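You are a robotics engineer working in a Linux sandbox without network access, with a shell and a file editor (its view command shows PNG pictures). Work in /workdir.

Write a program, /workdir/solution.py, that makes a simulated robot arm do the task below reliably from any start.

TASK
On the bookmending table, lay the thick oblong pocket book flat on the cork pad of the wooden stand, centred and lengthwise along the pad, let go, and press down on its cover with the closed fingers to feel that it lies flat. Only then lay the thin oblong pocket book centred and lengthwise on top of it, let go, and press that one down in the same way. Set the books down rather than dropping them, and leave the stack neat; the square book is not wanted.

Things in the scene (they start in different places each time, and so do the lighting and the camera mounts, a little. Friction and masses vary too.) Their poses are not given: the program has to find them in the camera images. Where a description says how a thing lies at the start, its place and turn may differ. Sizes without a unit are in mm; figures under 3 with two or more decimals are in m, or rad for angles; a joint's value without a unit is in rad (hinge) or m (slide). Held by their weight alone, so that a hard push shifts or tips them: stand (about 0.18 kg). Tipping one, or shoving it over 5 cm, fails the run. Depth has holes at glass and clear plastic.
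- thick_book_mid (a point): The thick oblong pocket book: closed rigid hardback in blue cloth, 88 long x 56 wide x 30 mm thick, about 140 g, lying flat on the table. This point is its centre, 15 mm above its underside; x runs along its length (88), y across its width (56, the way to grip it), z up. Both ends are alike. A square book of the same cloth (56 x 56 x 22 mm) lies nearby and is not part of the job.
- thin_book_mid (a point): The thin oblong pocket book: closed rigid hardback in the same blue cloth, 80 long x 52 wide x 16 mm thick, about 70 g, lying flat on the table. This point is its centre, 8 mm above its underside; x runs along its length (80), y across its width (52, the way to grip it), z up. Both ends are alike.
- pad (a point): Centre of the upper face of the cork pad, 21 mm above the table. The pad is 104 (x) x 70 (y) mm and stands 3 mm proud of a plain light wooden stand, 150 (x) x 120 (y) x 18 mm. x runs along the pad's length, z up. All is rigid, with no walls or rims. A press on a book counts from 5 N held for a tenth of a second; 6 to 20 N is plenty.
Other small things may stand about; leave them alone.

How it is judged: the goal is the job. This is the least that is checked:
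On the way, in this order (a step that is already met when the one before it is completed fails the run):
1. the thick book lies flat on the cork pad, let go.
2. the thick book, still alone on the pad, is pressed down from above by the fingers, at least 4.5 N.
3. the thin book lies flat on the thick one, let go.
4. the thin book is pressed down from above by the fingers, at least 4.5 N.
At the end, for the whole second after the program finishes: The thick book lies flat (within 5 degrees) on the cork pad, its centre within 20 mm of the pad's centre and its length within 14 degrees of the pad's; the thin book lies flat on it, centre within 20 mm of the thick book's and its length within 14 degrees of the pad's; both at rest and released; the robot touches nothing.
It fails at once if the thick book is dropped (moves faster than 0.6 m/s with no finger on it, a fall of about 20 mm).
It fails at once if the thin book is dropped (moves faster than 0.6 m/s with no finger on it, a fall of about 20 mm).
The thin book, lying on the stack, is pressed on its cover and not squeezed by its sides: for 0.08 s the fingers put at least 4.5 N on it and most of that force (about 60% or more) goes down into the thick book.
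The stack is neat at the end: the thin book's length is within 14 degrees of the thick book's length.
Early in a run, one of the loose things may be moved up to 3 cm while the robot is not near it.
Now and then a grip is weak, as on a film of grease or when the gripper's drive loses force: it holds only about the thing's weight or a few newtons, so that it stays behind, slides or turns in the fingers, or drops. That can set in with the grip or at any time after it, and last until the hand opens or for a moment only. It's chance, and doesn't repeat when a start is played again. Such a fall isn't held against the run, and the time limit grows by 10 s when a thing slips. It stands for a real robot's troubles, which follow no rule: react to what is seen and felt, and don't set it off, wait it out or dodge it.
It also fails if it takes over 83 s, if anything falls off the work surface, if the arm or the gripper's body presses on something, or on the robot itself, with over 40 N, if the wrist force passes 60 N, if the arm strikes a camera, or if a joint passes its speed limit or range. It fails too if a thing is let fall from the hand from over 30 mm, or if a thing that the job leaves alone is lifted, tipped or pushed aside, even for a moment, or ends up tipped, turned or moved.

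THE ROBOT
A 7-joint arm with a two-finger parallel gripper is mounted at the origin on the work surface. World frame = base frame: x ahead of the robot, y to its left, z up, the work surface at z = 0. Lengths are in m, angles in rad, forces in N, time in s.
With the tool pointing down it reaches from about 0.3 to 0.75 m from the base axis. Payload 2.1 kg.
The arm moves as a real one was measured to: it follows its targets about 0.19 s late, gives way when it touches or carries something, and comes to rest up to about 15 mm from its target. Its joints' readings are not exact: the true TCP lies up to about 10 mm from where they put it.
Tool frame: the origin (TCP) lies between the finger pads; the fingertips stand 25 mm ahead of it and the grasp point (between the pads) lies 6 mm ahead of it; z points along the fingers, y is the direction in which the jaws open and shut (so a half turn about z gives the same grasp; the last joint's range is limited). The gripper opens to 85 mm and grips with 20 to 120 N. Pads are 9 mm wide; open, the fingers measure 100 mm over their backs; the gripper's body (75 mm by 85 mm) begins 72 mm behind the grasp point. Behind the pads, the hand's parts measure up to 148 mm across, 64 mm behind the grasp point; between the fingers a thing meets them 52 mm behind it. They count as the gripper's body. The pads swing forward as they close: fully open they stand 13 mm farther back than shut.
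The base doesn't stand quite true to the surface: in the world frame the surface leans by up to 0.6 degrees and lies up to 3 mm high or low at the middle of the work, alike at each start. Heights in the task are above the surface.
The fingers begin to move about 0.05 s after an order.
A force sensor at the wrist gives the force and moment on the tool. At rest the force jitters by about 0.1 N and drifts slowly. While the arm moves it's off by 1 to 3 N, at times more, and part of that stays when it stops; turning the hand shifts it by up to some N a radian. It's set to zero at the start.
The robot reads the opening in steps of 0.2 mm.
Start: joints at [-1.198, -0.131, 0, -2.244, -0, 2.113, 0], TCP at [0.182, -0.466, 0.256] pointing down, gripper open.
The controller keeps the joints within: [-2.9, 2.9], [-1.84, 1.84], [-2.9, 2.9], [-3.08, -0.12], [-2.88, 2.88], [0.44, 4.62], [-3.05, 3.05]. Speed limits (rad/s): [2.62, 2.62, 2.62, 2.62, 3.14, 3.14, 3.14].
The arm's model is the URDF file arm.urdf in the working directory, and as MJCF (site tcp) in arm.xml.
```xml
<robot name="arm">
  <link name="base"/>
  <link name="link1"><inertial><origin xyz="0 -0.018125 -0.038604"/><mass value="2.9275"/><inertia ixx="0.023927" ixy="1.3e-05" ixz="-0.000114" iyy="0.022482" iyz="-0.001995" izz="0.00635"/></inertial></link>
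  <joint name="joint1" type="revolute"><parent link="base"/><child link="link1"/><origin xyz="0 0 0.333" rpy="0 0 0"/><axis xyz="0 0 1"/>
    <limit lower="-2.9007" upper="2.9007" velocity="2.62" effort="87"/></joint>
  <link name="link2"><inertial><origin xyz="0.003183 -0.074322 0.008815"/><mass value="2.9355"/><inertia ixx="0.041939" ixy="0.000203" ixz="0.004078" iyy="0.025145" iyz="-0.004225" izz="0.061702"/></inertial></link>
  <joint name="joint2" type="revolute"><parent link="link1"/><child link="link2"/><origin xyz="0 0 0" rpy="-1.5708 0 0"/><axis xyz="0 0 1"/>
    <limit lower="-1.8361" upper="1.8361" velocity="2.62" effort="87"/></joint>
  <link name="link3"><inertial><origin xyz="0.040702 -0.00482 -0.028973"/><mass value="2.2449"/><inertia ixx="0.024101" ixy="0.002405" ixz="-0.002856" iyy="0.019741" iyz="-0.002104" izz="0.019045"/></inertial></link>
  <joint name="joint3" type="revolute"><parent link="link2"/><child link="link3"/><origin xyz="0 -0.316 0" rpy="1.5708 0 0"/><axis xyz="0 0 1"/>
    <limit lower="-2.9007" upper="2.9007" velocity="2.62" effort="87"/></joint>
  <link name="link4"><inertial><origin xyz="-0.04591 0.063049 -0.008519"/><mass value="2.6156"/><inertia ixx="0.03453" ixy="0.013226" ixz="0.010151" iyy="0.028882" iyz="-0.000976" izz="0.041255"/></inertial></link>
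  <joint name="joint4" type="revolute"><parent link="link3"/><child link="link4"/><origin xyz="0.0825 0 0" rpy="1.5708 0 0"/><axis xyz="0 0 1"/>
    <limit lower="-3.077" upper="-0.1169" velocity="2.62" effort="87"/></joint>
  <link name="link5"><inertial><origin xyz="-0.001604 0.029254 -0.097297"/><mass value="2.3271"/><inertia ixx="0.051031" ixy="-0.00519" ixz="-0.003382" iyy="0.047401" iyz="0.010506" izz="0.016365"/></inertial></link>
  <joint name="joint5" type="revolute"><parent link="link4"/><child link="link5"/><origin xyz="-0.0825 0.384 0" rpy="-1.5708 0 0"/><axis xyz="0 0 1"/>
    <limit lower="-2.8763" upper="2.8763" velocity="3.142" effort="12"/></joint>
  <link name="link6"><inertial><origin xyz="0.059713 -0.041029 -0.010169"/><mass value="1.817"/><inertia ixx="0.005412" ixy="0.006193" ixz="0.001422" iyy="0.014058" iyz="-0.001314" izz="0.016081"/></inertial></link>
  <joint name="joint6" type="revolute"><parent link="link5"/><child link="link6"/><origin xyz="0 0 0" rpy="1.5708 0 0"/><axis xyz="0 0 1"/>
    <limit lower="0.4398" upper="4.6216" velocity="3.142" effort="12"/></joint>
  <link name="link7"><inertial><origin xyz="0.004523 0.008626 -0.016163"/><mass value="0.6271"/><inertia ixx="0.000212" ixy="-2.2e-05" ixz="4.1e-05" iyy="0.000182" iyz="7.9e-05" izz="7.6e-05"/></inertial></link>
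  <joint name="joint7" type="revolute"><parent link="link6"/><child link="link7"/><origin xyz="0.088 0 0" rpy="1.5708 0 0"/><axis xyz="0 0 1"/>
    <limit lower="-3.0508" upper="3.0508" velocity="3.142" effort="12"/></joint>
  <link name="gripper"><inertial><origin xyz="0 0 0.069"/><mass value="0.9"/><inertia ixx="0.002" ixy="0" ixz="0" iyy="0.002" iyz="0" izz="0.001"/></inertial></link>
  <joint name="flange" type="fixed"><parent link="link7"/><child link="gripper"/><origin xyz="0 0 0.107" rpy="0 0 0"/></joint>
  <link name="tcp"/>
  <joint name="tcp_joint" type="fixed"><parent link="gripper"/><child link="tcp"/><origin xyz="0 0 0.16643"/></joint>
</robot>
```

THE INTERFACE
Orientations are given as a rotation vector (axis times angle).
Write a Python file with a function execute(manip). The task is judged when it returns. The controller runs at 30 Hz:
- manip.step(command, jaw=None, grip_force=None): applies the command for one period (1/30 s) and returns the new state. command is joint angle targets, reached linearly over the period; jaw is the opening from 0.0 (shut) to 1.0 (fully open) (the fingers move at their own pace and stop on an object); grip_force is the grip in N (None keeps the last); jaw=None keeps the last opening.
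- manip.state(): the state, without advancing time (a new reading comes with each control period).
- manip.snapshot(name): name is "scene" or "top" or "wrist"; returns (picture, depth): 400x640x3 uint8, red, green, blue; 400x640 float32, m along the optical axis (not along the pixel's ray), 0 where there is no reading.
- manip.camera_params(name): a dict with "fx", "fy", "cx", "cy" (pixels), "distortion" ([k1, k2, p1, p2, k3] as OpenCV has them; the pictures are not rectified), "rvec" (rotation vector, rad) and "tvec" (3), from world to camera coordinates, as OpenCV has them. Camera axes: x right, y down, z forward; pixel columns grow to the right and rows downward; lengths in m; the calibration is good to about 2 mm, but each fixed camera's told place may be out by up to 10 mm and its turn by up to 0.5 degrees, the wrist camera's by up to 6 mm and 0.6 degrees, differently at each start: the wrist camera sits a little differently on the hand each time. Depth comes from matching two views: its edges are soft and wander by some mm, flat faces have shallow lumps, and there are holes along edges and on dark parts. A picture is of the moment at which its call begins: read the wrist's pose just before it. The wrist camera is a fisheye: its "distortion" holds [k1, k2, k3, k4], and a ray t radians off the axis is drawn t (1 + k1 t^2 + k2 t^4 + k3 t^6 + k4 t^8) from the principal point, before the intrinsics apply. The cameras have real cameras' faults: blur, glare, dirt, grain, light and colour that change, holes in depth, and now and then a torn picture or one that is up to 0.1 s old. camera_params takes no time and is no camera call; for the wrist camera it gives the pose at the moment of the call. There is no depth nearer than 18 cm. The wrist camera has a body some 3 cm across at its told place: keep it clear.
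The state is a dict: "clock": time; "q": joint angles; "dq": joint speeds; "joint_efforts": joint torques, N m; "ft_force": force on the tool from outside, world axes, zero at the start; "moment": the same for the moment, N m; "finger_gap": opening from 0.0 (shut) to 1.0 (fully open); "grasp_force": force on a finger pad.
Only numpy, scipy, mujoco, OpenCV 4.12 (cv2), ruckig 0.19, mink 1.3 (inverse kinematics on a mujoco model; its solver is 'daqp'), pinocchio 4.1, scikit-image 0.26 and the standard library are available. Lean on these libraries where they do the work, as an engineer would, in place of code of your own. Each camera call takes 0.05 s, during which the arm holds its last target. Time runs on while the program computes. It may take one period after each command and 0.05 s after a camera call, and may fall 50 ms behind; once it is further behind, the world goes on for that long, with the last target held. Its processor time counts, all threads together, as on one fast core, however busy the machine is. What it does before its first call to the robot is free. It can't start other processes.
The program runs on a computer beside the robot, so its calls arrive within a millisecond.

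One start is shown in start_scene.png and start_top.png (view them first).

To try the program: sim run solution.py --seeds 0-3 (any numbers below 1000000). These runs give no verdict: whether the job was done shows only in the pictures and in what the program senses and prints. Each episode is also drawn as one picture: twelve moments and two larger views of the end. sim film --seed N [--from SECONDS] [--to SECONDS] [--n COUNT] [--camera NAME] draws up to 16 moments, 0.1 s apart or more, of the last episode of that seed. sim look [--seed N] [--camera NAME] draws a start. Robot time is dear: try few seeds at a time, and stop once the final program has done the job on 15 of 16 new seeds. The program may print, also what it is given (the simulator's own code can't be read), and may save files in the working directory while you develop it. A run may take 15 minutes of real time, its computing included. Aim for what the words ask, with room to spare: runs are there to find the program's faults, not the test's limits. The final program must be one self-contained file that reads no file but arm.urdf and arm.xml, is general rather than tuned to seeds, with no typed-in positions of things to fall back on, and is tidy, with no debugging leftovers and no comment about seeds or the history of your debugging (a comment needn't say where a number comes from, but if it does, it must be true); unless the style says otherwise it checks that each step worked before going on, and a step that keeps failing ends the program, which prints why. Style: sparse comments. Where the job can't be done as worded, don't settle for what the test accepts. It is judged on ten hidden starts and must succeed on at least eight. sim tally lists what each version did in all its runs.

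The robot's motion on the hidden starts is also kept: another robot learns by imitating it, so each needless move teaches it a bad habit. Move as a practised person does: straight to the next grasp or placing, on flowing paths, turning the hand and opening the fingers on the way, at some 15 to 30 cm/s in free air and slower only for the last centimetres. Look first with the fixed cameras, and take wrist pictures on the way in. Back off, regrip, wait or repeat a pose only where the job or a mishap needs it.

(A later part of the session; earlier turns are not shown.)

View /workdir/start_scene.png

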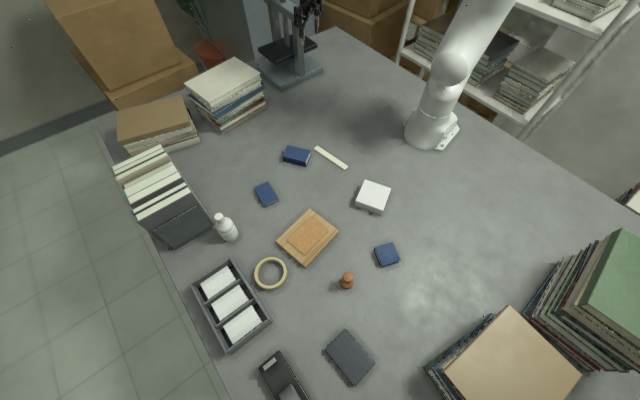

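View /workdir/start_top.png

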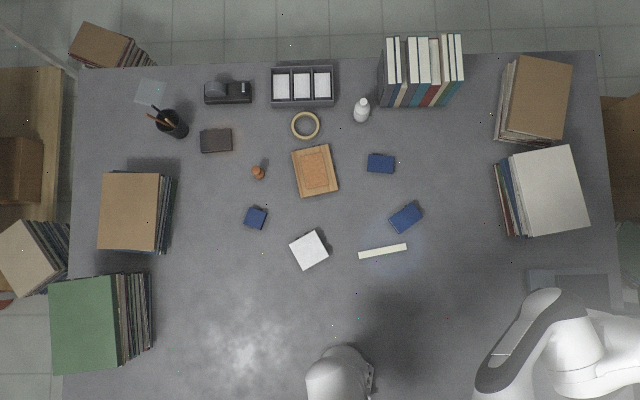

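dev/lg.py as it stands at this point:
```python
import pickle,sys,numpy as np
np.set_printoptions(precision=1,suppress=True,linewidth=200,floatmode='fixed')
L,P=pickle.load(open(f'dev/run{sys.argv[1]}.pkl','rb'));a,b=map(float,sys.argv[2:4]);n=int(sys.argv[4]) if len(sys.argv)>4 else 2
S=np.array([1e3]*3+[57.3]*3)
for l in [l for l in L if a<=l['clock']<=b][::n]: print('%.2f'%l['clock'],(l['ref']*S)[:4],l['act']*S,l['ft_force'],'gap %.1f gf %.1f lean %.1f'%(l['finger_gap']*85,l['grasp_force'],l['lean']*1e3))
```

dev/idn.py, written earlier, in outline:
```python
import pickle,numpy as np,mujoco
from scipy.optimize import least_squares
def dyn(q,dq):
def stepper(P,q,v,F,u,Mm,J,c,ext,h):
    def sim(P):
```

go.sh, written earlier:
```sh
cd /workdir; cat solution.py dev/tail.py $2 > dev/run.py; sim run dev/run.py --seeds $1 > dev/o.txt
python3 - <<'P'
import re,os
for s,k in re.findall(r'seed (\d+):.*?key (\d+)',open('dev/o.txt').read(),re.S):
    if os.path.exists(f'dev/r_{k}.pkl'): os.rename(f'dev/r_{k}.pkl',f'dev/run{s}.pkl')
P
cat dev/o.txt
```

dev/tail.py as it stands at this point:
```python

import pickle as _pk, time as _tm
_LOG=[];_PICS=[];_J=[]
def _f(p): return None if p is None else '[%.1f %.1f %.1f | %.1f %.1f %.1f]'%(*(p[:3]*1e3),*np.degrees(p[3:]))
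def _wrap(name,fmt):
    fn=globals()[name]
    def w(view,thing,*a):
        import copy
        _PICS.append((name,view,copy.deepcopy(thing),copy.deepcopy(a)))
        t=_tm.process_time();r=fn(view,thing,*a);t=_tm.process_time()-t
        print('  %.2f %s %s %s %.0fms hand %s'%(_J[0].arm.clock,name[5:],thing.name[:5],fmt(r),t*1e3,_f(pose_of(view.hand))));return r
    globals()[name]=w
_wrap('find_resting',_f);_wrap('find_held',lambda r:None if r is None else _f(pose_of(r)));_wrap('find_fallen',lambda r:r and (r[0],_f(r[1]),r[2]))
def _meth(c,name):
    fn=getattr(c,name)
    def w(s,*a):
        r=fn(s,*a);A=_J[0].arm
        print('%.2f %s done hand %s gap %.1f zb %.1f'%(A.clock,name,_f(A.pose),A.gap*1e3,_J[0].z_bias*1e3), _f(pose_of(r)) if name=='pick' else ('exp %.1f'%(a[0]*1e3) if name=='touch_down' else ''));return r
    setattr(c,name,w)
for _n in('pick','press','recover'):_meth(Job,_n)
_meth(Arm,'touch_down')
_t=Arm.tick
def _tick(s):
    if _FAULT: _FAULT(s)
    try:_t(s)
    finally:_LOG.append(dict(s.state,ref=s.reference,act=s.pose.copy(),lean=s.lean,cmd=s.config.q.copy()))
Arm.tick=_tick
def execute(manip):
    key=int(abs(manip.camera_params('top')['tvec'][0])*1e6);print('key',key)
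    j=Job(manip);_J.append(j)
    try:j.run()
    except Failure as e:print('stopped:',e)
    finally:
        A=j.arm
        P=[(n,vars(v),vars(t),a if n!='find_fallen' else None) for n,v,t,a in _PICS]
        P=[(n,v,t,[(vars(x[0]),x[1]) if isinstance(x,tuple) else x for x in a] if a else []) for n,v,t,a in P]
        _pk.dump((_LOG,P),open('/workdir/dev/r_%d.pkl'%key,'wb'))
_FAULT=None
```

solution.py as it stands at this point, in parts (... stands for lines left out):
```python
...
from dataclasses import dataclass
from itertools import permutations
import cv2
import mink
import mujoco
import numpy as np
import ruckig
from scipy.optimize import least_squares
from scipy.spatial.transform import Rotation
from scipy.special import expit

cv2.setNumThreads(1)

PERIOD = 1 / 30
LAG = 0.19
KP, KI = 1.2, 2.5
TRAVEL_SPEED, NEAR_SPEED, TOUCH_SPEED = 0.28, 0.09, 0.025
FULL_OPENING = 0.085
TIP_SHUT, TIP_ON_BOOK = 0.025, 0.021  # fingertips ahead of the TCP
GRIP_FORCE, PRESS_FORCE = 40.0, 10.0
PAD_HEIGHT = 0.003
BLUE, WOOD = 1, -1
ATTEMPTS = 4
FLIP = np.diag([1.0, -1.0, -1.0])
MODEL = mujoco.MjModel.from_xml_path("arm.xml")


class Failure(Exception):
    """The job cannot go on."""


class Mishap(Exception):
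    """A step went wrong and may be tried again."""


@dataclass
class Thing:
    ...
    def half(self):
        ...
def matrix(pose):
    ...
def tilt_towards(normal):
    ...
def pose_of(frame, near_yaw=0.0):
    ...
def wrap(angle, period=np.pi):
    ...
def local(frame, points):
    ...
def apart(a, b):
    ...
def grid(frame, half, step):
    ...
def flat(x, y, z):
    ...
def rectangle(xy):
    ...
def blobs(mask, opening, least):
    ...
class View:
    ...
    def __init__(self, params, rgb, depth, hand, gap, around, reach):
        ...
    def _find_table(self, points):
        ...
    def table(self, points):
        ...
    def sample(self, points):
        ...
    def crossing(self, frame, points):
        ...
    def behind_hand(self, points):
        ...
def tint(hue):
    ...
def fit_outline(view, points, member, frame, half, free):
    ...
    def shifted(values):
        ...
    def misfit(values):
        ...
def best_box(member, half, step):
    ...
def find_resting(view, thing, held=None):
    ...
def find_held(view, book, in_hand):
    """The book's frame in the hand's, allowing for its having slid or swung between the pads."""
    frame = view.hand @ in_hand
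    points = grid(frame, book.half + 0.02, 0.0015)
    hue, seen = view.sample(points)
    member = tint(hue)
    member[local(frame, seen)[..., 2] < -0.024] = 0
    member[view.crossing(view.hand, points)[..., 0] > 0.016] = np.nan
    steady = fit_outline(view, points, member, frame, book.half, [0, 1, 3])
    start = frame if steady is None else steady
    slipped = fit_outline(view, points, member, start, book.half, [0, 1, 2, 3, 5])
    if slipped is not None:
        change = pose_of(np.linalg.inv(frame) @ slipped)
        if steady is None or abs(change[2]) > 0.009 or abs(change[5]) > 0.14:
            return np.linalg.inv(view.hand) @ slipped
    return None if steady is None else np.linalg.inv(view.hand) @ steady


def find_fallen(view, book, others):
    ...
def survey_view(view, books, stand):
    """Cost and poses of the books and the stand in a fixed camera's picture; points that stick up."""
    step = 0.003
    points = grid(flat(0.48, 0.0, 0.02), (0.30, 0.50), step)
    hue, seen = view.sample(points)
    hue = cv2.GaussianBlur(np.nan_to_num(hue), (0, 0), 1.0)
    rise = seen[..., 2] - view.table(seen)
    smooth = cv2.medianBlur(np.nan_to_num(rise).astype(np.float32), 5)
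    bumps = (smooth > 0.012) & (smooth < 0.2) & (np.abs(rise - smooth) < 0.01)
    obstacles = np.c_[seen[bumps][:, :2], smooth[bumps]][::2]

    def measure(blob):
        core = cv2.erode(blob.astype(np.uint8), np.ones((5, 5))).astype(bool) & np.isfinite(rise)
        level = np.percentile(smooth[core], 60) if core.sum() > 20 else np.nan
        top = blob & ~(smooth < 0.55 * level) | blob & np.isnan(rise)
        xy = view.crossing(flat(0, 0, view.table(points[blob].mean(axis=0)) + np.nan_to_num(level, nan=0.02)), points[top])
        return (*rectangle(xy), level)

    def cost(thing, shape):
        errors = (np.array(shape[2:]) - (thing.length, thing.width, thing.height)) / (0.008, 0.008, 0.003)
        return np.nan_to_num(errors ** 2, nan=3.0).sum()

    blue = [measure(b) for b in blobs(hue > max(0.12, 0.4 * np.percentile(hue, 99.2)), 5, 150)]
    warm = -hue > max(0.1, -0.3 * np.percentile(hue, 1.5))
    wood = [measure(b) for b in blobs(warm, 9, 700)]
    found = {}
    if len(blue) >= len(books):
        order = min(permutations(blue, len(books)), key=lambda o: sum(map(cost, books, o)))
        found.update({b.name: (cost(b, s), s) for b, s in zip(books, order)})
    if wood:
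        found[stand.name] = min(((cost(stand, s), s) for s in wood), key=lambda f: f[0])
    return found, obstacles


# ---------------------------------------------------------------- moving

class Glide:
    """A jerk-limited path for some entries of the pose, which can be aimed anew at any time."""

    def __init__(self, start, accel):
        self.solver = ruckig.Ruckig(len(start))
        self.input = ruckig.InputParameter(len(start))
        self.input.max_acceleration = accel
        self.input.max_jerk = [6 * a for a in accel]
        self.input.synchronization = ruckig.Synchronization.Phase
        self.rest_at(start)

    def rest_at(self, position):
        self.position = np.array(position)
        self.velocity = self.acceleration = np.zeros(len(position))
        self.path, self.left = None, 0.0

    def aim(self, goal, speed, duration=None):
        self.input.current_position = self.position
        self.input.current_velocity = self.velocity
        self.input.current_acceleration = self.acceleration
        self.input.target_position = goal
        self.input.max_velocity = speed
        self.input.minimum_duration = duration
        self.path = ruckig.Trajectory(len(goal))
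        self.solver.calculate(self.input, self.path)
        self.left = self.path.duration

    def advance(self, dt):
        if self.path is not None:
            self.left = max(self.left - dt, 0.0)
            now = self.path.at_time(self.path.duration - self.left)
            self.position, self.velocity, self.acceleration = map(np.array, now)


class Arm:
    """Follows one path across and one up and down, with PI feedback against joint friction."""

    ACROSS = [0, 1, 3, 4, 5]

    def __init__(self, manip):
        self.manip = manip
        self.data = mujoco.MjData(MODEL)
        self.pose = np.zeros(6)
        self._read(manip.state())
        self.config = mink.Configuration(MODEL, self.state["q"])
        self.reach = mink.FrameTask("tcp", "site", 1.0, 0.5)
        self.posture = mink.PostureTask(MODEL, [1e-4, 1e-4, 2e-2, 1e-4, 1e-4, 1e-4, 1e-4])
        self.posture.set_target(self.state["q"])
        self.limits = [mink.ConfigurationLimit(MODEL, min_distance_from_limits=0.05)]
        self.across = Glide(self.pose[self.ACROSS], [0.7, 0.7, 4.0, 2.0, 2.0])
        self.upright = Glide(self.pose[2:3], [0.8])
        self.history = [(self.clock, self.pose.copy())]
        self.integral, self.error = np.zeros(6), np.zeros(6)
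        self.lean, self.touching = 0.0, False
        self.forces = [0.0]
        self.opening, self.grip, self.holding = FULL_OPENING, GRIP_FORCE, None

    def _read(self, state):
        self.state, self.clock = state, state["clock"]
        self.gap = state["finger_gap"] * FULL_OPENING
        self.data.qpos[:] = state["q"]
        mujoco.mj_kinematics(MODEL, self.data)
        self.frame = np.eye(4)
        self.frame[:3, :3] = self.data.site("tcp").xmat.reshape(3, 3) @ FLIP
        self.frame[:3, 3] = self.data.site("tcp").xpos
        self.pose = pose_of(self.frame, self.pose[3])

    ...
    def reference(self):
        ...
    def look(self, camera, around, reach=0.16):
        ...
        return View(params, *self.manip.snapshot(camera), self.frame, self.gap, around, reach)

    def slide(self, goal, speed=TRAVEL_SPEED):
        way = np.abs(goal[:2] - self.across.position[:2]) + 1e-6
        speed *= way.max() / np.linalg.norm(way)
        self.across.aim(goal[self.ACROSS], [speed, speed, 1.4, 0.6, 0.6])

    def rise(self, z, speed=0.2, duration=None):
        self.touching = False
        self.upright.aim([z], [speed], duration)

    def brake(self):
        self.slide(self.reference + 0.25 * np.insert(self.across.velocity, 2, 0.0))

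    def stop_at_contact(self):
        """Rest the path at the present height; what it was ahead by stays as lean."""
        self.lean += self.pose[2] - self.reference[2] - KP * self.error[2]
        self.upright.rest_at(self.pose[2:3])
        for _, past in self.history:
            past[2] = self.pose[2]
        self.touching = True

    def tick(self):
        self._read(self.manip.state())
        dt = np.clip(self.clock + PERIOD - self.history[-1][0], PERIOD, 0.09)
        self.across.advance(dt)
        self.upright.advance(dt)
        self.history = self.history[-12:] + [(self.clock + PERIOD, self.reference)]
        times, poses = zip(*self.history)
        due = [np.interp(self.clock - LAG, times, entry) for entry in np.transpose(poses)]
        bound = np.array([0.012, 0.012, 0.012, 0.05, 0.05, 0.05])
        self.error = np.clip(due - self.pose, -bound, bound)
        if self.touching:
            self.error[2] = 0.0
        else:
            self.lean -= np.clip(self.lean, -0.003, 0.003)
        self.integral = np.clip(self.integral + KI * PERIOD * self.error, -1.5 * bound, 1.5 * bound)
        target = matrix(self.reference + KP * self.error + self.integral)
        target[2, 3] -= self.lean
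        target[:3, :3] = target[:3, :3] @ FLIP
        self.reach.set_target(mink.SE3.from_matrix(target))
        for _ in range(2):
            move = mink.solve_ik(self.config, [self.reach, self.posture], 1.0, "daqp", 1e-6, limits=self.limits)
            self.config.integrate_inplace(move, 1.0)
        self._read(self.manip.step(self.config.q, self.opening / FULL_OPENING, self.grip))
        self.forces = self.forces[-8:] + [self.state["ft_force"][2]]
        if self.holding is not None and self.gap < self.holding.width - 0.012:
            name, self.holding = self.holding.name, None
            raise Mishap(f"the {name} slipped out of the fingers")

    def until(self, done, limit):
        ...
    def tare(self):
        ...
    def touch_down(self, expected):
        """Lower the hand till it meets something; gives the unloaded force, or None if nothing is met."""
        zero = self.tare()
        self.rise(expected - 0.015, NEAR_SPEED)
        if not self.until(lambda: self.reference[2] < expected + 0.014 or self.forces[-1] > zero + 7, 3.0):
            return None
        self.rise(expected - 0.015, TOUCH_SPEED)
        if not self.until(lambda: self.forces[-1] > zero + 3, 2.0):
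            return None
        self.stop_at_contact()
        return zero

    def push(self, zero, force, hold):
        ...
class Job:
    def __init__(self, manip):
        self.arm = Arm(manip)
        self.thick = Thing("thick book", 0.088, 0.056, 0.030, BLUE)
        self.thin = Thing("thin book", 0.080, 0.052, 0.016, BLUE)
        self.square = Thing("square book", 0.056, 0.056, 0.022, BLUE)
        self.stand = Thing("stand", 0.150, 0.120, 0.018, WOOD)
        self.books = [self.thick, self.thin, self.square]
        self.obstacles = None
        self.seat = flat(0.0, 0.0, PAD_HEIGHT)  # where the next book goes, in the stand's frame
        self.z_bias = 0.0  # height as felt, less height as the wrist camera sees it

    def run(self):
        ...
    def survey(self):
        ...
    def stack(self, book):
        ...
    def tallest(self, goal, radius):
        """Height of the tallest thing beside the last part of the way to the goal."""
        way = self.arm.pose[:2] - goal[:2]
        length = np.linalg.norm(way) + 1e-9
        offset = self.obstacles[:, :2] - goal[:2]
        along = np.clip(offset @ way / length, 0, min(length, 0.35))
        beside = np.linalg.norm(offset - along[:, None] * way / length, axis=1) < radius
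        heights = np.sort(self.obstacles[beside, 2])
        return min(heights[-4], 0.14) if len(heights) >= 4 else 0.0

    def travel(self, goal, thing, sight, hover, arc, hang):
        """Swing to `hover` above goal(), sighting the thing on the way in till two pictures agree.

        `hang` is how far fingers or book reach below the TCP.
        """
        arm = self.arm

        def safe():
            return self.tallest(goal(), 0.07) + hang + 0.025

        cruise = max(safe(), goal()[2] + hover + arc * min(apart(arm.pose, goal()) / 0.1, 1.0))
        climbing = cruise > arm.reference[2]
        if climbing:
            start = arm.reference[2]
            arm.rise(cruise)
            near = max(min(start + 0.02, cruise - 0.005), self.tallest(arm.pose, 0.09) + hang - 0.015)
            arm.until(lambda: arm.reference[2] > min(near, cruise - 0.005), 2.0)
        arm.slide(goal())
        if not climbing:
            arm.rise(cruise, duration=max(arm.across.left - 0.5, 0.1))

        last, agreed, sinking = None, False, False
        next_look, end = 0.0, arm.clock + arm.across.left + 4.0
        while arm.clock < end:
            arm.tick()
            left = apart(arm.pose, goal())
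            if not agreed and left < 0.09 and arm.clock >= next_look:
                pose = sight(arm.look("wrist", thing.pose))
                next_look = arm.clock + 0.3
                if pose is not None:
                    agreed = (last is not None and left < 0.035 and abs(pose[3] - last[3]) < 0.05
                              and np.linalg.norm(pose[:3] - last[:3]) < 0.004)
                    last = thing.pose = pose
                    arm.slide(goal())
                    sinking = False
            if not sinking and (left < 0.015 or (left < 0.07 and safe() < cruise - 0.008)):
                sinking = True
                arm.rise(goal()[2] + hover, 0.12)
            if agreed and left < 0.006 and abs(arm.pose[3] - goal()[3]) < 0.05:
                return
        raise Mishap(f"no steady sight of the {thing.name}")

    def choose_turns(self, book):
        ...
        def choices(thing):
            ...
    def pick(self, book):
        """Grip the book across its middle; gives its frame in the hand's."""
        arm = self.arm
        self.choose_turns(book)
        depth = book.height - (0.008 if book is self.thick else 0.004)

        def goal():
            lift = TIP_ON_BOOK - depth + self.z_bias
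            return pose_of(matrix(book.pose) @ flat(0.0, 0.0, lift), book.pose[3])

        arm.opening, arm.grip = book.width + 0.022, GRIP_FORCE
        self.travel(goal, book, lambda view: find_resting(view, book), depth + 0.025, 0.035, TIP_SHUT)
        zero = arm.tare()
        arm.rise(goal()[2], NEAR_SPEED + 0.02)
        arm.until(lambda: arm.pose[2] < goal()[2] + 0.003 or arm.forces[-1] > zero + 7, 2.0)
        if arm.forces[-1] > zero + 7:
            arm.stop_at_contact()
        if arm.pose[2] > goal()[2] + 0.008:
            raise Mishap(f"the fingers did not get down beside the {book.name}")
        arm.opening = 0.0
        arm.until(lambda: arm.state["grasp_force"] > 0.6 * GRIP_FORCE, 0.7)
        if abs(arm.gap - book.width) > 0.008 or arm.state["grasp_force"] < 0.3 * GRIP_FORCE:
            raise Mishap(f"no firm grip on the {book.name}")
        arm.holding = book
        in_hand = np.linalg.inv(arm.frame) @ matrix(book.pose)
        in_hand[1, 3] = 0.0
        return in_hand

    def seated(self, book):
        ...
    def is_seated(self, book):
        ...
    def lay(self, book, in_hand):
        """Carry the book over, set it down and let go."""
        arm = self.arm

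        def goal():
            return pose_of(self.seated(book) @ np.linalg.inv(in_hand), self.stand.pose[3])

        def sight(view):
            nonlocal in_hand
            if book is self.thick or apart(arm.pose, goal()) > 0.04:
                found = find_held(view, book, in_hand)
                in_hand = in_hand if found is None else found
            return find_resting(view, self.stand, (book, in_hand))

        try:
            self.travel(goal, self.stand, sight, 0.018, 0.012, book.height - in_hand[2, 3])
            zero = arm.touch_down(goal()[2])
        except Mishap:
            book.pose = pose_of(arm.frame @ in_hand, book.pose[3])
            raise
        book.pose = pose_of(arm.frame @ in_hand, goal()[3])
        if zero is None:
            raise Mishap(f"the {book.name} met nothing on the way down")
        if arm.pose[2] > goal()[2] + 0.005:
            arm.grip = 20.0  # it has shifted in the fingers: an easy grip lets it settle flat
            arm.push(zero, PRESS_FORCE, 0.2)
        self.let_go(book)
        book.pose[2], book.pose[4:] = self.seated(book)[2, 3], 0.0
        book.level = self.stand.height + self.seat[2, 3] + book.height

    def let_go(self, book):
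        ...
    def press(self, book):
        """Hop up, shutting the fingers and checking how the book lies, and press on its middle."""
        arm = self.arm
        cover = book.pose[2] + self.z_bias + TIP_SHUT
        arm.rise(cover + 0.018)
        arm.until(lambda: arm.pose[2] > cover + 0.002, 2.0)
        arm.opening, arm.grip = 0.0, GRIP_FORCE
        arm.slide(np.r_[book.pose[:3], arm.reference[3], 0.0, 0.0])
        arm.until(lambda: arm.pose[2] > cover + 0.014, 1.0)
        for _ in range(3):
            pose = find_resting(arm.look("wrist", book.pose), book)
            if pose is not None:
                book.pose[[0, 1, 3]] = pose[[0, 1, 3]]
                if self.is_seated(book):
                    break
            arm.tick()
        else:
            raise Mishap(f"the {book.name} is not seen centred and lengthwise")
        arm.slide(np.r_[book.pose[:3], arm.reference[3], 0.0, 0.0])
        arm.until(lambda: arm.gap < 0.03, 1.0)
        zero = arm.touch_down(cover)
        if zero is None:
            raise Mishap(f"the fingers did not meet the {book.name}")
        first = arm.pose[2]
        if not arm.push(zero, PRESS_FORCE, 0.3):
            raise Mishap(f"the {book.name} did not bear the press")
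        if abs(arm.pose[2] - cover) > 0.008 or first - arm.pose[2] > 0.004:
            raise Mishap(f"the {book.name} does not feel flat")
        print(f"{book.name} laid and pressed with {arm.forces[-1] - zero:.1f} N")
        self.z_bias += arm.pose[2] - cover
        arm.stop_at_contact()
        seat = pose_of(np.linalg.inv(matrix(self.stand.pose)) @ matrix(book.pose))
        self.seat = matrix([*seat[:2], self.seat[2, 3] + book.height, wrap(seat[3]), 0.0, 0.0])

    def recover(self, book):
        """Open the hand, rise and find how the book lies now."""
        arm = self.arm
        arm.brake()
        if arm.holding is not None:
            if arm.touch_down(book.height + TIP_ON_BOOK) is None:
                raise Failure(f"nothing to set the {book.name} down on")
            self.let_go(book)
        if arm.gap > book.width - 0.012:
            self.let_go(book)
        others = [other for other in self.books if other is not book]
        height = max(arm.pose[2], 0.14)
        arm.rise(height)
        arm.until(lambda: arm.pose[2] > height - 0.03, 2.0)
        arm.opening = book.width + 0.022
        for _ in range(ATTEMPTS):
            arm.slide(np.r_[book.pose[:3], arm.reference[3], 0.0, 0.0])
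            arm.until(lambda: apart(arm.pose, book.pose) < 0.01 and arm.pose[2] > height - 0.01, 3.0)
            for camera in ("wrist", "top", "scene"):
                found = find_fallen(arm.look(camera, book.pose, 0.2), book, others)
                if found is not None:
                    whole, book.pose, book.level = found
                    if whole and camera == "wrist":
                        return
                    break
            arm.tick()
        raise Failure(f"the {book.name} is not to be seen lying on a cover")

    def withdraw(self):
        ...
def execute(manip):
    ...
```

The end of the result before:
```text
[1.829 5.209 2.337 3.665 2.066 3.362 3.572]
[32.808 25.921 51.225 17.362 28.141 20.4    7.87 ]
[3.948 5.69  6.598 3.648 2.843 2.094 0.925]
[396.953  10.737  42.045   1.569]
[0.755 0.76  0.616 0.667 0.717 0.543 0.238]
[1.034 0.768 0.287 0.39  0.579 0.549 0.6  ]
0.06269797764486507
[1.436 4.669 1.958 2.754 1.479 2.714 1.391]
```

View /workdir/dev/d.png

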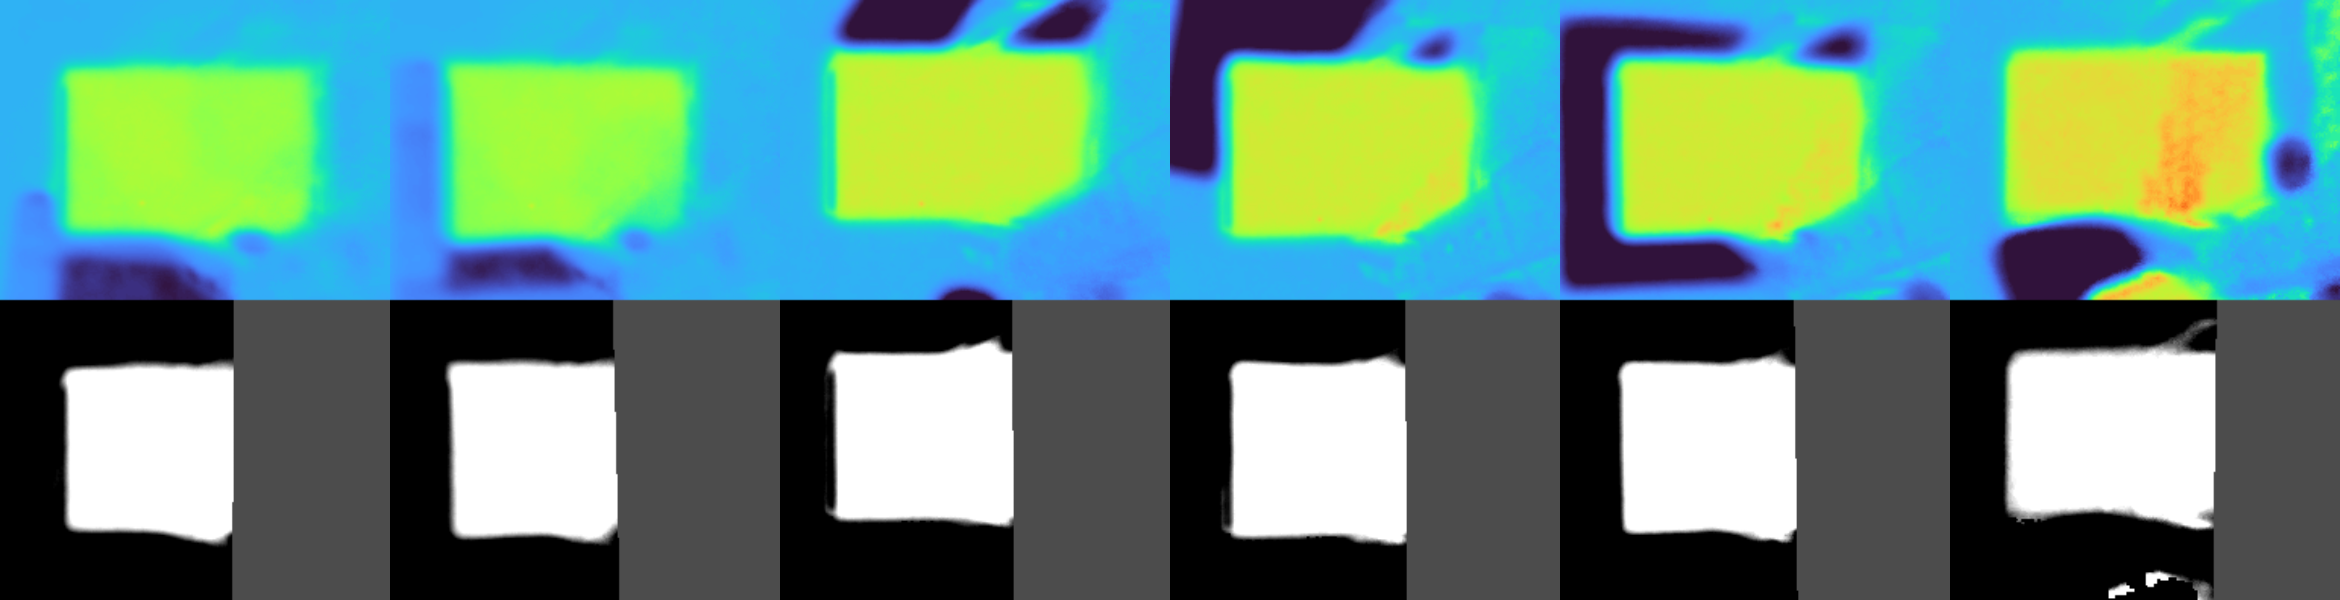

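```bash
cd /workdir; python3 dev/lg.py 1 11.3 12.7 3; cat > dev/ct2.py <<'E'
import sys;sys.path.insert(0,'dev');sys.path.insert(0,'.')
from idn import *
import solution as so, mink
P1,P2=np.load('dev/P.npy'),np.load('dev/P2.npy')
PP=np.array([P2,P1,P2,P2,P2]);PP[2,18:25]*=.65;PP[3,18:25]*=1.35;PP[4,32]+=.025
def mkref(acc,jk):
    cur=np.array([.182,-.465,.255,-1.198,0,0]);A=so.Glide(cur[[0,1,3,4,5]],[acc,acc,3.,2,2]);Z=so.Glide(cur[2:3],[acc]);out=[]
    A.input.max_jerk=[jk*a for a in [acc,acc,3.,2,2]];Z.input.max_jerk=[jk*acc]
    def w(T):
        for i in range(int(T*30)):A.advance(1/30);Z.advance(1/30);out.append(np.insert(A.position,2,Z.position))
    def go(x,y,a,zc,zh,z,v):
        Z.aim([zc],[.2]);w(.3);way=abs(np.array([x,y])-A.position[:2]);s=.27*way.max()/np.linalg.norm(way)
        A.aim([x,y,a,0,0],[s,s,1.4,1,1]);w(A.left-.3);Z.aim([zh],[.12]);w(.5);Z.aim([z],[v]);w(Z.left+.5)
    go(.41,-.24,-.8,.11,.07,.03,.1);go(.54,.06,-.3,.085,.07,.055,.025);Z.aim([.1],[.2]);w(Z.left+.3);Z.aim([.08],[.025]);w(1.2)
    go(.55,.3,-1.4,.11,.07,.03,.1);go(.54,.06,-.3,.11,.09,.075,.025)
    cfg=mink.Configuration(so.MODEL,np.array([-1.198,-.131,0,-2.244,0,2.113,0]));ft=mink.FrameTask('tcp','site',1,.5);pt=mink.PostureTask(so.MODEL,[1e-4,1e-4,2e-2]+[1e-4]*4);pt.set_target(cfg.q);R=[]
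    for p in out:
        T=so.matrix(p);T[:3,:3]=T[:3,:3]@so.FLIP;ft.set_target(mink.SE3.from_matrix(T))
        for _ in range(3):cfg.integrate_inplace(mink.solve_ik(cfg,[ft,pt],1.,'daqp',1e-6),1.)
        R.append(cfg.q.copy())
    R=np.array(R);V=np.gradient(R,axis=0)*30
    return R,V,[dyn(R[max(0,k-5)],V[max(0,k-5)]) for k in range(len(R))],np.array(out)
def run(ref,kp,ki,lag,kd=0,fa=0,ff=0,fd=0,show=False):
    R,V,Dy,C=ref;n=len(PP);q=np.tile(R[0],(n,1));v=0*q;F=0*q;h=1/120;us=[q.copy()]*20;I=0*q;E=[];sg=np.zeros(7);W=[]
    V=np.vstack([0*R[:1],np.diff(R,axis=0)*30]);Ac=np.vstack([0*R[:1],np.diff(V,axis=0)*30]);dl=np.round(PP[:,32]*120).astype(int)
    def at(X,k):
        k=max(k,0);i=int(k);return X[i]+(X[min(i+1,len(X)-1)]-X[i])*(k-i)
    for k in range(len(R)):
        Mm,J,c=Dy[k];e=at(R,k-1-lag*30)-q;I+=ki*e/30
        A=J[:3].T@J[:3];B=J[3:].T@J[3:];K=np.diag(P2[:7])+P2[14]*A+P2[15]*B;D=np.diag(P2[7:14])+P2[16]*A+P2[17]*B
        sg=np.sign(V[k])+(sg-np.sign(V[k]))*np.exp(-abs(V[k])/30/.001)
        ts=lag-.06
        u=R[k]+kp*e+I+kd*(at(V,k-1-lag*30)-v)+np.linalg.solve(K,fa*(Mm@Ac[k]-ts*D@Ac[k]+ts*ts/2*K@Ac[k])+ff*sg*P2[18:25]+fd*(D-ts*K)@V[k])
        u0=us[-1]
        for i in range(4):
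            us.append(u0+(u-u0)*(i+1)/4);q,v,F=stepper(PP,q,v,F,np.array([us[-1-dl[j]][j] for j in range(n)]),Mm,J,c,0,h)
        E.append((q-at(R,k-lag*30))@J[:3].T*1e3-np.cross((q-at(R,k-lag*30))@J[3:].T,[0,0,.166])*1e3);W.append(np.linalg.norm(J[:3]@at(V,k-lag*30))<.06)
    E=np.array(E);W=np.array(W);N=np.linalg.norm(E,axis=2)
    if show:print('slow rms',np.sqrt((N[W]**2).mean(0)).round(1),'max',N[W].max(0).round(1),'all max',N.max(0).round(1))
    return np.sqrt((N[W]**2).mean())+.3*np.sqrt((N**2).mean())
from scipy.optimize import minimize
if __name__=='__main__':
  for acc,jk in((.7,6),(.5,4)):
    ref=mkref(acc,jk);print(acc,jk,len(ref[0])/30);run(ref,1.2,2.5,.19,show=True)
    for name,x0 in(('PI',[.4,1.5,.2]),('PID',[.4,1.5,.2,.03]),('FF',[.4,1.5,.18,.03,.8,.8,.8])):
        r=minimize(lambda x:np.nan_to_num(run(ref,*x),nan=99),x0,method='Nelder-Mead',options=dict(maxfev=120,initial_simplex=np.vstack([x0,x0+np.diag(x0)*.3])))
        print(name,r.x,end=' ');run(ref,*r.x,show=True)
E
OMP_NUM_THREADS=1 python3 dev/ct2.py
```

```text
11.30 [636.9  43.0  66.9  17.3] [641.3  40.4  73.9  17.5  -2.1  10.3] [ 0.8  0.4 -0.8] gap 53.5 gf 42.3 lean 0.0
11.40 [636.9  43.0  58.2  17.3] [637.0  44.4  65.3  17.6  -2.5  11.2] [ 0.8  0.5 -2.6] gap 53.5 gf 42.3 lean 0.0
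11.50 [636.9  43.0  61.3  17.3] [635.0  47.2  61.0  17.6  -3.1  11.5] [-0.5  0.3  2.1] gap 53.5 gf 42.5 lean 0.2
11.60 [636.9  43.0  61.3  17.3] [636.2  46.9  61.9  17.5  -3.2  11.3] [ 0.1  1.4 -1.0] gap 53.5 gf 42.3 lean 4.0
11.70 [636.9  43.0  61.3  17.3] [637.0  44.1  61.8  17.3  -3.1  11.2] [-0.1  0.7 -1.2] gap 53.5 gf 42.3 lean 8.0
11.80 [636.9  43.0  61.3  17.3] [637.8  41.2  61.2  17.0  -3.1  11.1] [-0.3  0.9  1.5] gap 53.5 gf 42.5 lean 12.0
11.90 [636.9  43.0  61.3  17.3] [637.9  41.0  60.8  17.0  -3.1  11.1] [-0.9 -0.1  3.6] gap 53.5 gf 42.7 lean 15.3
12.00 [636.9  43.0  61.3  17.3] [637.8  41.1  60.6  17.0  -3.1  11.1] [-0.8 -0.8  4.8] gap 53.5 gf 42.8 lean 17.6
12.10 [636.9  43.0  61.3  17.3] [638.0  41.4  60.3  17.0  -3.1  11.0] [-1.1 -0.4  6.3] gap 53.5 gf 42.9 lean 18.9
12.20 [636.9  43.0  61.3  17.3] [638.3  41.7  60.1  17.1  -3.1  10.9] [-1.3 -0.5  7.1] gap 53.5 gf 43.0 lean 19.7
12.30 [636.9  43.0  61.3  17.3] [638.3  41.9  59.9  17.1  -3.1  10.9] [-1.3 -0.4  8.0] gap 53.5 gf 43.0 lean 16.9
12.40 [636.9  43.0  61.3  17.3] [637.8  42.3  57.9  17.1  -3.1  10.9] [0.5 0.2 0.5] gap 64.4 gf 0.0 lean 7.9
12.50 [636.9  43.0  62.1  17.3] [636.5  43.2  55.7  17.2  -3.1  11.1] [-0.3  1.0 -0.6] gap 71.9 gf 0.0 lean 0.0
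12.60 [636.9  43.0  67.6  17.3] [637.5  43.9  57.9  17.3  -3.1  10.9] [ 0.0  1.3 -0.2] gap 71.9 gf 0.0 lean 0.0
12.70 [636.9  43.0  78.8  17.3] [640.1  44.0  63.9  17.3  -3.1  10.4] [-0.1  0.9  0.7] gap 71.9 gf 0.0 lean 0.0
0.7 6 15.533333333333333
slow rms [3.6 3.5 3.6 3.8 6.7] max [ 9.6  8.9  9.7  9.8 17.9] all max [ 9.6  8.9  9.7 10.1 17.9]
PI [1.172 0.103 0.226] slow rms [2.3 2.4 2.  2.9 3.1] max [5.3 5.1 5.2 5.7 8.4] all max [8.1 8.9 8.3 8.2 8.4]
PID [1.533 0.458 0.205 0.145] slow rms [1.5 1.7 1.4 1.8 2.4] max [4.5 4.  3.7 5.5 6.9] all max [5.4 5.3 4.8 7.3 8.7]
FF [0.998 0.668 0.099 0.029 1.265 0.909 1.108] slow rms [0.5 0.6 0.8 0.9 1.4] max [1.2 1.5 1.6 2.  2.2] all max [1.9 2.7 3.6 2.3 5.2]
0.5 4 17.0
slow rms [2.1 2.1 2.  2.4 3.3] max [5.5 5.8 4.8 6.2 8.1] all max [6.7 6.8 5.2 8.6 9.7]
PI [1.394 0.258 0.213] slow rms [1.9 2.  1.5 2.3 2.3] max [3.7 3.9 3.3 4.2 7. ] all max [6.5 6.8 5.9 8.1 7.8]
PID [1.548 0.23  0.211 0.044] slow rms [1.8 1.8 1.4 2.2 2.1] max [3.8 3.7 3.2 4.4 4.7] all max [5.8 5.9 4.9 7.5 7.9]
FF [0.921 0.576 0.11  0.087 1.391 0.945 1.172] slow rms [0.5 0.7 0.9 0.9 0.8] max [1.5 1.6 2.5 1.7 1.2] all max [2.3 2.9 3.7 2.1 2.9]
```

```bash
cd /workdir; cat > dev/p1.py <<'E'
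s=open('solution.py').read()
def rep(a,b):
    global s
    assert s.count(a)==1,(s.count(a),a);s=s.replace(a,b)
rep('''LAG = 0.19
KP, KI = 1.2, 2.5
''','')
rep('''MODEL = mujoco''','''MODEL = mujoco''')
rep('''

class Failure''','''
# The arm's servo, as fitted to its recorded motion: joint gains, flange gains (shift, turn), friction.
STIFFNESS = np.array([33, 26, 51, 17, 28, 20, 8]), np.repeat([400, 11], 3)
DAMPING = np.array([3.9, 5.7, 6.6, 3.6, 2.8, 2.1, 0.9]), np.repeat([42, 1.6], 3)
FRICTION = np.array([0.75, 0.76, 0.0, 0.67, 0.72, 0.54, 0.24])
DELAY, LAG = 0.06, 0.10
KP, KI = 0.6, 1.5


class Failure''')
rep('''    member[view.crossing(view.hand, points)[..., 0] > 0.016] = np.nan
''','''    x, y = np.moveaxis(view.crossing(view.hand, points), -1, 0)
    member[(x > 0.016) | ((x > -0.014) & (np.abs(y) > 0.012))] = np.nan  # the pads take on the cloth's blue
''')
rep("abs(change[2]) > 0.009 or abs(change[5]) > 0.14","abs(change[2]) > 0.014 or abs(change[5]) > 0.25")
rep("[6 * a for a in accel]","[5 * a for a in accel]")
rep("def aim(self, goal, speed, duration=None):","def aim(self, goal, speed, duration=None, arrival=0.0):")
rep('''        self.input.max_velocity = speed
''','''        self.input.target_velocity = [arrival] * len(goal)
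        self.input.max_velocity = speed
''')
rep('"""Follows one path across and one up and down, with PI feedback against joint friction."""','"""Follows one path across and one up and down, with feedforward and PI feedback."""')
rep("[0.7, 0.7, 4.0, 2.0, 2.0]","[0.55, 0.55, 3.5, 2.0, 2.0]")
rep("Glide(self.pose[2:3], [0.8])","Glide(self.pose[2:3], [0.65])")
rep('''        self.lean, self.touching = 0.0, False
''','''        self.lean, self.touching = 0.0, False
        self.drag = np.zeros(7)
''')
rep("mujoco.mj_kinematics(MODEL, self.data)","mujoco.mj_forward(MODEL, self.data)")
rep('''    def rise(self, z, speed=0.2, duration=None):
        self.touching = False
        self.upright.aim([z], [speed], duration)
''','''    def rise(self, z, speed=0.2, duration=None, arrival=0.0):
        self.touching = False
        self.upright.aim([z], [speed], duration, arrival)
''')
rep('''    def tick(self):
''','''    def feedforward(self):
        """Joint offsets that make the servo supply the path's inertia, damping and friction."""
        tcp, flange = np.zeros((6, 7)), np.zeros((6, 7))
        mujoco.mj_jacSite(MODEL, self.data, tcp[:3], tcp[3:], MODEL.site("tcp").id)
        mujoco.mj_jacBody(MODEL, self.data, flange[:3], flange[3:], MODEL.body("gripper").id)
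        tcp[:, 2] = 0.0  # the posture task holds the third joint still
        rates = [np.r_[self.across.velocity, self.upright.velocity],
                 np.r_[self.across.acceleration, self.upright.acceleration]]
        speed, accel = np.array(rates)[:, [0, 1, 5, 3, 4, 2]] @ np.linalg.pinv(tcp, 1e-2).T
        stiffness, damping = (np.diag(joint) + flange.T * end @ flange for joint, end in (STIFFNESS, DAMPING))
        way = np.sign(speed)
        self.drag = way + (self.drag - way) * np.exp(-np.abs(speed) * PERIOD / 0.001)
        inertial = np.zeros(7)
        mujoco.mj_mulM(MODEL, self.data, inertial, np.ascontiguousarray(accel))
        slack = LAG - DELAY
        torque = inertial + damping @ (speed - slack * accel) + 0.85 * FRICTION * self.drag
        return np.linalg.solve(stiffness, torque) - slack * speed

    def tick(self):
''')
rep('''        self._read(self.manip.step(self.config.q, self.opening / FULL_OPENING, self.grip))
''','''        self.command = self.config.q + self.feedforward()
        self._read(self.manip.step(self.command, self.opening / FULL_OPENING, GRIP_FORCE))
''')
rep("self.opening, self.grip, self.holding = FULL_OPENING, GRIP_FORCE, None","self.opening, self.holding = FULL_OPENING, None")
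rep('''        self.rise(expected - 0.015, NEAR_SPEED)
        if not self.until(lambda: self.reference[2] < expected + 0.014 or self.forces[-1] > zero + 7, 3.0):
            return None
''','''        if self.reference[2] > expected + 0.012:
            self.rise(expected + 0.006, NEAR_SPEED, arrival=-TOUCH_SPEED)
            self.until(lambda: self.upright.left < PERIOD or self.forces[-1] > zero + 6, 3.0)
''')
rep("arm.opening, arm.grip = book.width + 0.022, GRIP_FORCE","arm.opening = book.width + 0.022")
rep("arm.opening, arm.grip = 0.0, GRIP_FORCE","arm.opening = 0.0")
rep("(0.008 if book is self.thick else 0.004)","(0.008 if book is self.thick else 0.005)")
rep('''        arm.until(lambda: arm.state["grasp_force"] > 0.6 * GRIP_FORCE, 0.7)
        if abs(arm.gap - book.width) > 0.008 or arm.state["grasp_force"] < 0.3 * GRIP_FORCE:
''','''        if not arm.until(lambda: abs(arm.gap - book.width) < 0.006
                         and arm.state["grasp_force"] > 0.5 * GRIP_FORCE, 0.7):
''')
rep('''        if arm.pose[2] > goal()[2] + 0.005:
            arm.grip = 20.0  # it has shifted in the fingers: an easy grip lets it settle flat
            arm.push(zero, PRESS_FORCE, 0.2)
''','')
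rep('''        self.z_bias = 0.0''','''        self.floor = 0.0  # the table's height as the wrist camera last saw it
        self.z_bias = 0.0''')
rep('''        return min(heights[-4], 0.14) if len(heights) >= 4 else 0.0''','''        return self.floor + (min(heights[-4], 0.14) if len(heights) >= 4 else 0.0)''')
rep('''        arm = self.arm

        def safe():''','''        arm = self.arm
        thing.pose[2] = self.floor + thing.level

        def safe():''')
rep("hang + 0.025\n","hang + 0.022\n")
rep('''            start = arm.reference[2]
            arm.rise(cruise)
            near = max(min(start + 0.02, cruise - 0.005), self.tallest(arm.pose, 0.09) + hang - 0.015)
            arm.until(lambda: arm.reference[2] > min(near, cruise - 0.005), 2.0)
''','''            clear = max(arm.reference[2] + 0.012, self.tallest(arm.pose, 0.09) + hang - 0.012)
            arm.rise(cruise)
            arm.until(lambda: arm.reference[2] > min(clear, cruise - 0.005), 2.0)
''')
rep('''                    last = thing.pose = pose
''','''                    last = thing.pose = pose
                    self.floor = pose[2] - thing.level
''')
rep('''                book.pose[[0, 1, 3]] = pose[[0, 1, 3]]
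''','''                book.pose = pose
''')
rep('''        self.z_bias += arm.pose[2] - cover
''','''        self.z_bias = np.clip(first - TIP_SHUT - book.pose[2], -0.005, 0.005)
''')
rep('''wrap(seat[3]), 0.0, 0.0])
''','''wrap(seat[3]), 0.0, 0.0])
        top = grid(matrix(book.pose), book.half, 0.006).reshape(-1, 3)
        self.obstacles = np.vstack([self.obstacles, top - [0.0, 0.0, self.floor]])
''')
rep("max(arm.pose[2], 0.14)","max(arm.pose[2], self.floor + 0.125)")
open('solution.py','w').write(s)
E
python3 dev/p1.py; sed -i 's/cmd=s.config.q.copy()/cmd=s.command.copy()/' dev/tail.py; bash dev/go.sh 0,2
```

```text
seed 0: ran (18.95 s)
  peaks (forces smoothed over 0.04 s; joint_speed as a share of its limit): {'wrist_N': 11.12, 'joint_speed': 0.59}
  printed:
    key 17420
      1.30 resting thick [408.5 -241.4 36.5 | -44.0 -0.0 0.0] 4ms hand [348.7 -287.9 108.1 | -51.1 0.1 0.2]
      1.62 resting thick [409.3 -240.7 37.3 | -46.0 -0.0 0.0] 5ms hand [403.2 -238.7 108.8 | -46.7 -0.2 -0.3]
    3.03 pick done hand [408.0 -240.9 34.3 | -46.2 0.0 0.1] gap 53.5 zb 0.0 [0.8 0.0 3.0 | 0.2 0.0 -0.1]
      4.73 held thick [2.1 -0.8 3.0 | -1.1 0.0 -0.1] 8ms hand [493.5 -6.3 88.6 | -26.2 0.0 0.1]
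      4.73 resting stand [538.2 63.2 26.2 | -19.7 -0.0 0.0] 8ms hand [493.5 -6.3 88.6 | -26.2 0.0 0.1]
      5.05 held thick [2.8 -1.0 0.1 | -0.3 -0.1 -16.4] 8ms hand [516.3 56.9 87.6 | -21.6 -0.0 0.1]
      5.05 resting stand [538.4 64.4 27.2 | -19.7 -0.0 0.0] 10ms hand [516.3 56.9 87.6 | -21.6 -0.0 0.1]
    6.20 touch_down done hand [538.4 65.3 67.2 | -19.4 5.4 15.5] gap 53.3 zb 0.0 exp 60.9
      6.97 resting thick [536.3 67.3 58.9 | -17.4 -0.0 0.0] 8ms hand [537.1 66.9 99.4 | -19.3 5.6 15.4]
    8.12 touch_down done hand [535.1 67.0 82.8 | -19.4 -0.1 0.0] gap -0.0 zb 0.0 exp 85.2
    thick book laid and pressed with 9.6 N
    8.92 press done hand [536.1 67.1 82.7 | -19.4 -0.1 -0.2] gap -0.0 zb -1.1 
      10.08 resting thin  [557.1 245.8 25.5 | -81.7 -0.0 0.0] 8ms hand [537.1 167.5 107.2 | -54.1 -0.1 -0.0]
      10.40 resting thin  [556.1 246.1 26.3 | -81.7 -0.0 0.0] 8ms hand [542.5 232.2 104.6 | -77.0 -0.1 0.1]
    11.78 pick done hand [556.2 244.8 33.2 | -81.9 -0.1 0.0] gap 49.1 zb -1.1 [-1.3 0.0 -6.8 | 0.2 0.1 0.1]
      13.02 held thin  [-2.2 1.5 -6.8 | 0.7 0.1 0.1] 4ms hand [545.5 148.9 112.9 | -46.9 -0.1 0.1]
      13.02 resting stand None 12ms hand [545.5 148.9 112.9 | -46.9 -0.1 0.1]
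      13.33 resting stand [539.7 65.3 27.6 | -19.9 -0.0 0.0] 12ms hand [541.5 87.8 112.6 | -23.7 -0.1 0.1]
      13.65 resting stand [539.7 64.7 27.3 | -20.2 -0.0 0.0] 8ms hand [538.3 64.1 104.1 | -17.6 -0.1 -0.1]
    14.43 touch_down done hand [539.1 64.3 83.4 | -18.4 -0.1 -0.0] gap 48.5 zb -1.1 exp 83.2
      15.23 resting thin  [537.7 65.6 76.3 | -17.3 -0.0 0.0] 4ms hand [540.7 64.5 114.9 | -18.4 -0.1 -0.1]
    16.22 touch_down done hand [536.9 67.2 99.2 | -18.5 0.2 0.1] gap 0.0 zb -1.1 exp 100.3
    thin book laid and pressed with 9.7 N
    16.88 press done hand [537.2 67.2 98.8 | -18.5 0.2 -0.0] gap -0.0 zb -2.1 
seed 2: ran (18.37 s)
  peaks (forces smoothed over 0.04 s; joint_speed as a share of its limit): {'wrist_N': 10.52, 'joint_speed': 0.24}
  printed:
    key 6575
      1.37 resting thick [482.7 -321.9 35.7 | -20.5 -0.0 0.0] 4ms hand [401.8 -343.1 111.6 | -31.0 0.1 0.1]
      1.68 resting thick [485.1 -318.9 35.7 | -18.4 -0.0 0.0] 4ms hand [463.4 -313.0 107.1 | -21.5 0.0 0.1]
    3.03 pick done hand [485.2 -318.0 32.2 | -18.2 0.0 0.1] gap 53.7 zb 0.0 [0.2 0.0 3.5 | -0.2 -0.0 -0.1]
      4.60 held thick [-0.7 0.1 3.5 | -0.8 -0.0 -0.1] 8ms hand [578.5 -125.6 87.7 | -16.6 -0.0 0.0]
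      4.60 resting stand [627.9 -30.2 25.5 | -17.1 -0.0 0.0] 8ms hand [578.5 -125.6 87.7 | -16.6 -0.0 0.0]
      4.92 held thick [0.5 -1.2 3.5 | -1.3 -0.0 -0.1] 8ms hand [610.1 -58.2 85.2 | -16.3 0.0 0.1]
      4.92 resting stand [628.0 -29.2 25.7 | -17.1 -0.0 0.0] 8ms hand [610.1 -58.2 85.2 | -16.3 0.0 0.1]
    5.90 touch_down done hand [627.7 -28.1 55.4 | -16.0 -0.0 0.2] gap 53.5 zb 0.0 exp 55.2
      6.73 resting thick [628.4 -28.3 58.7 | -15.6 -0.0 0.0] 4ms hand [628.7 -28.2 98.9 | -16.0 -0.0 0.0]
    7.72 touch_down done hand [627.9 -28.2 84.0 | -15.9 -0.0 0.1] gap -0.0 zb 0.0 exp 83.7
    thick book laid and pressed with 9.6 N
    8.42 press done hand [628.0 -28.2 83.8 | -15.9 -0.0 -0.0] gap -0.0 zb 0.4 
      9.78 resting thin  [661.6 -289.1 24.2 | -54.5 -0.0 0.0] 4ms hand [642.6 -190.5 106.8 | -42.6 -0.0 0.0]
      10.10 resting thin  [660.7 -291.3 24.2 | -57.2 -0.0 0.0] 8ms hand [651.8 -259.3 106.0 | -52.6 -0.0 0.1]
    11.18 pick done hand [660.4 -292.3 34.1 | -57.2 -0.0 0.1] gap 48.9 zb 0.4 [-0.7 0.0 -9.9 | 0.0 0.1 -0.0]
      12.58 held thin  [-1.5 -0.8 -9.9 | -0.8 0.1 -0.0] 8ms hand [639.5 -109.9 113.6 | -28.7 -0.0 0.1]
      12.58 resting stand [628.4 -29.9 25.6 | -16.9 -0.0 0.0] 8ms hand [639.5 -109.9 113.6 | -28.7 -0.0 0.1]
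      12.90 resting stand [628.7 -28.7 25.7 | -17.0 -0.0 0.0] 9ms hand [633.0 -45.8 113.9 | -18.7 -0.0 0.1]
    13.82 touch_down done hand [630.7 -26.0 85.0 | -14.6 -0.1 0.0] gap 48.5 zb 0.4 exp 84.6
      14.62 resting thin  [629.7 -25.7 74.8 | -13.0 -0.0 0.0] 4ms hand [632.3 -26.8 115.5 | -14.7 -0.1 -0.0]
    15.57 touch_down done hand [628.7 -26.7 100.1 | -14.7 -0.1 0.1] gap -0.0 zb 0.4 exp 100.1
    thin book laid and pressed with 9.6 N
    16.33 press done hand [628.8 -26.7 99.9 | -14.7 -0.1 -0.0] gap -0.0 zb 0.3 
seed 0 drawn, picture: /workdir/pics/film_17_0.png
seed 2 drawn, picture: /workdir/pics/film_17_2.png
2 run
```

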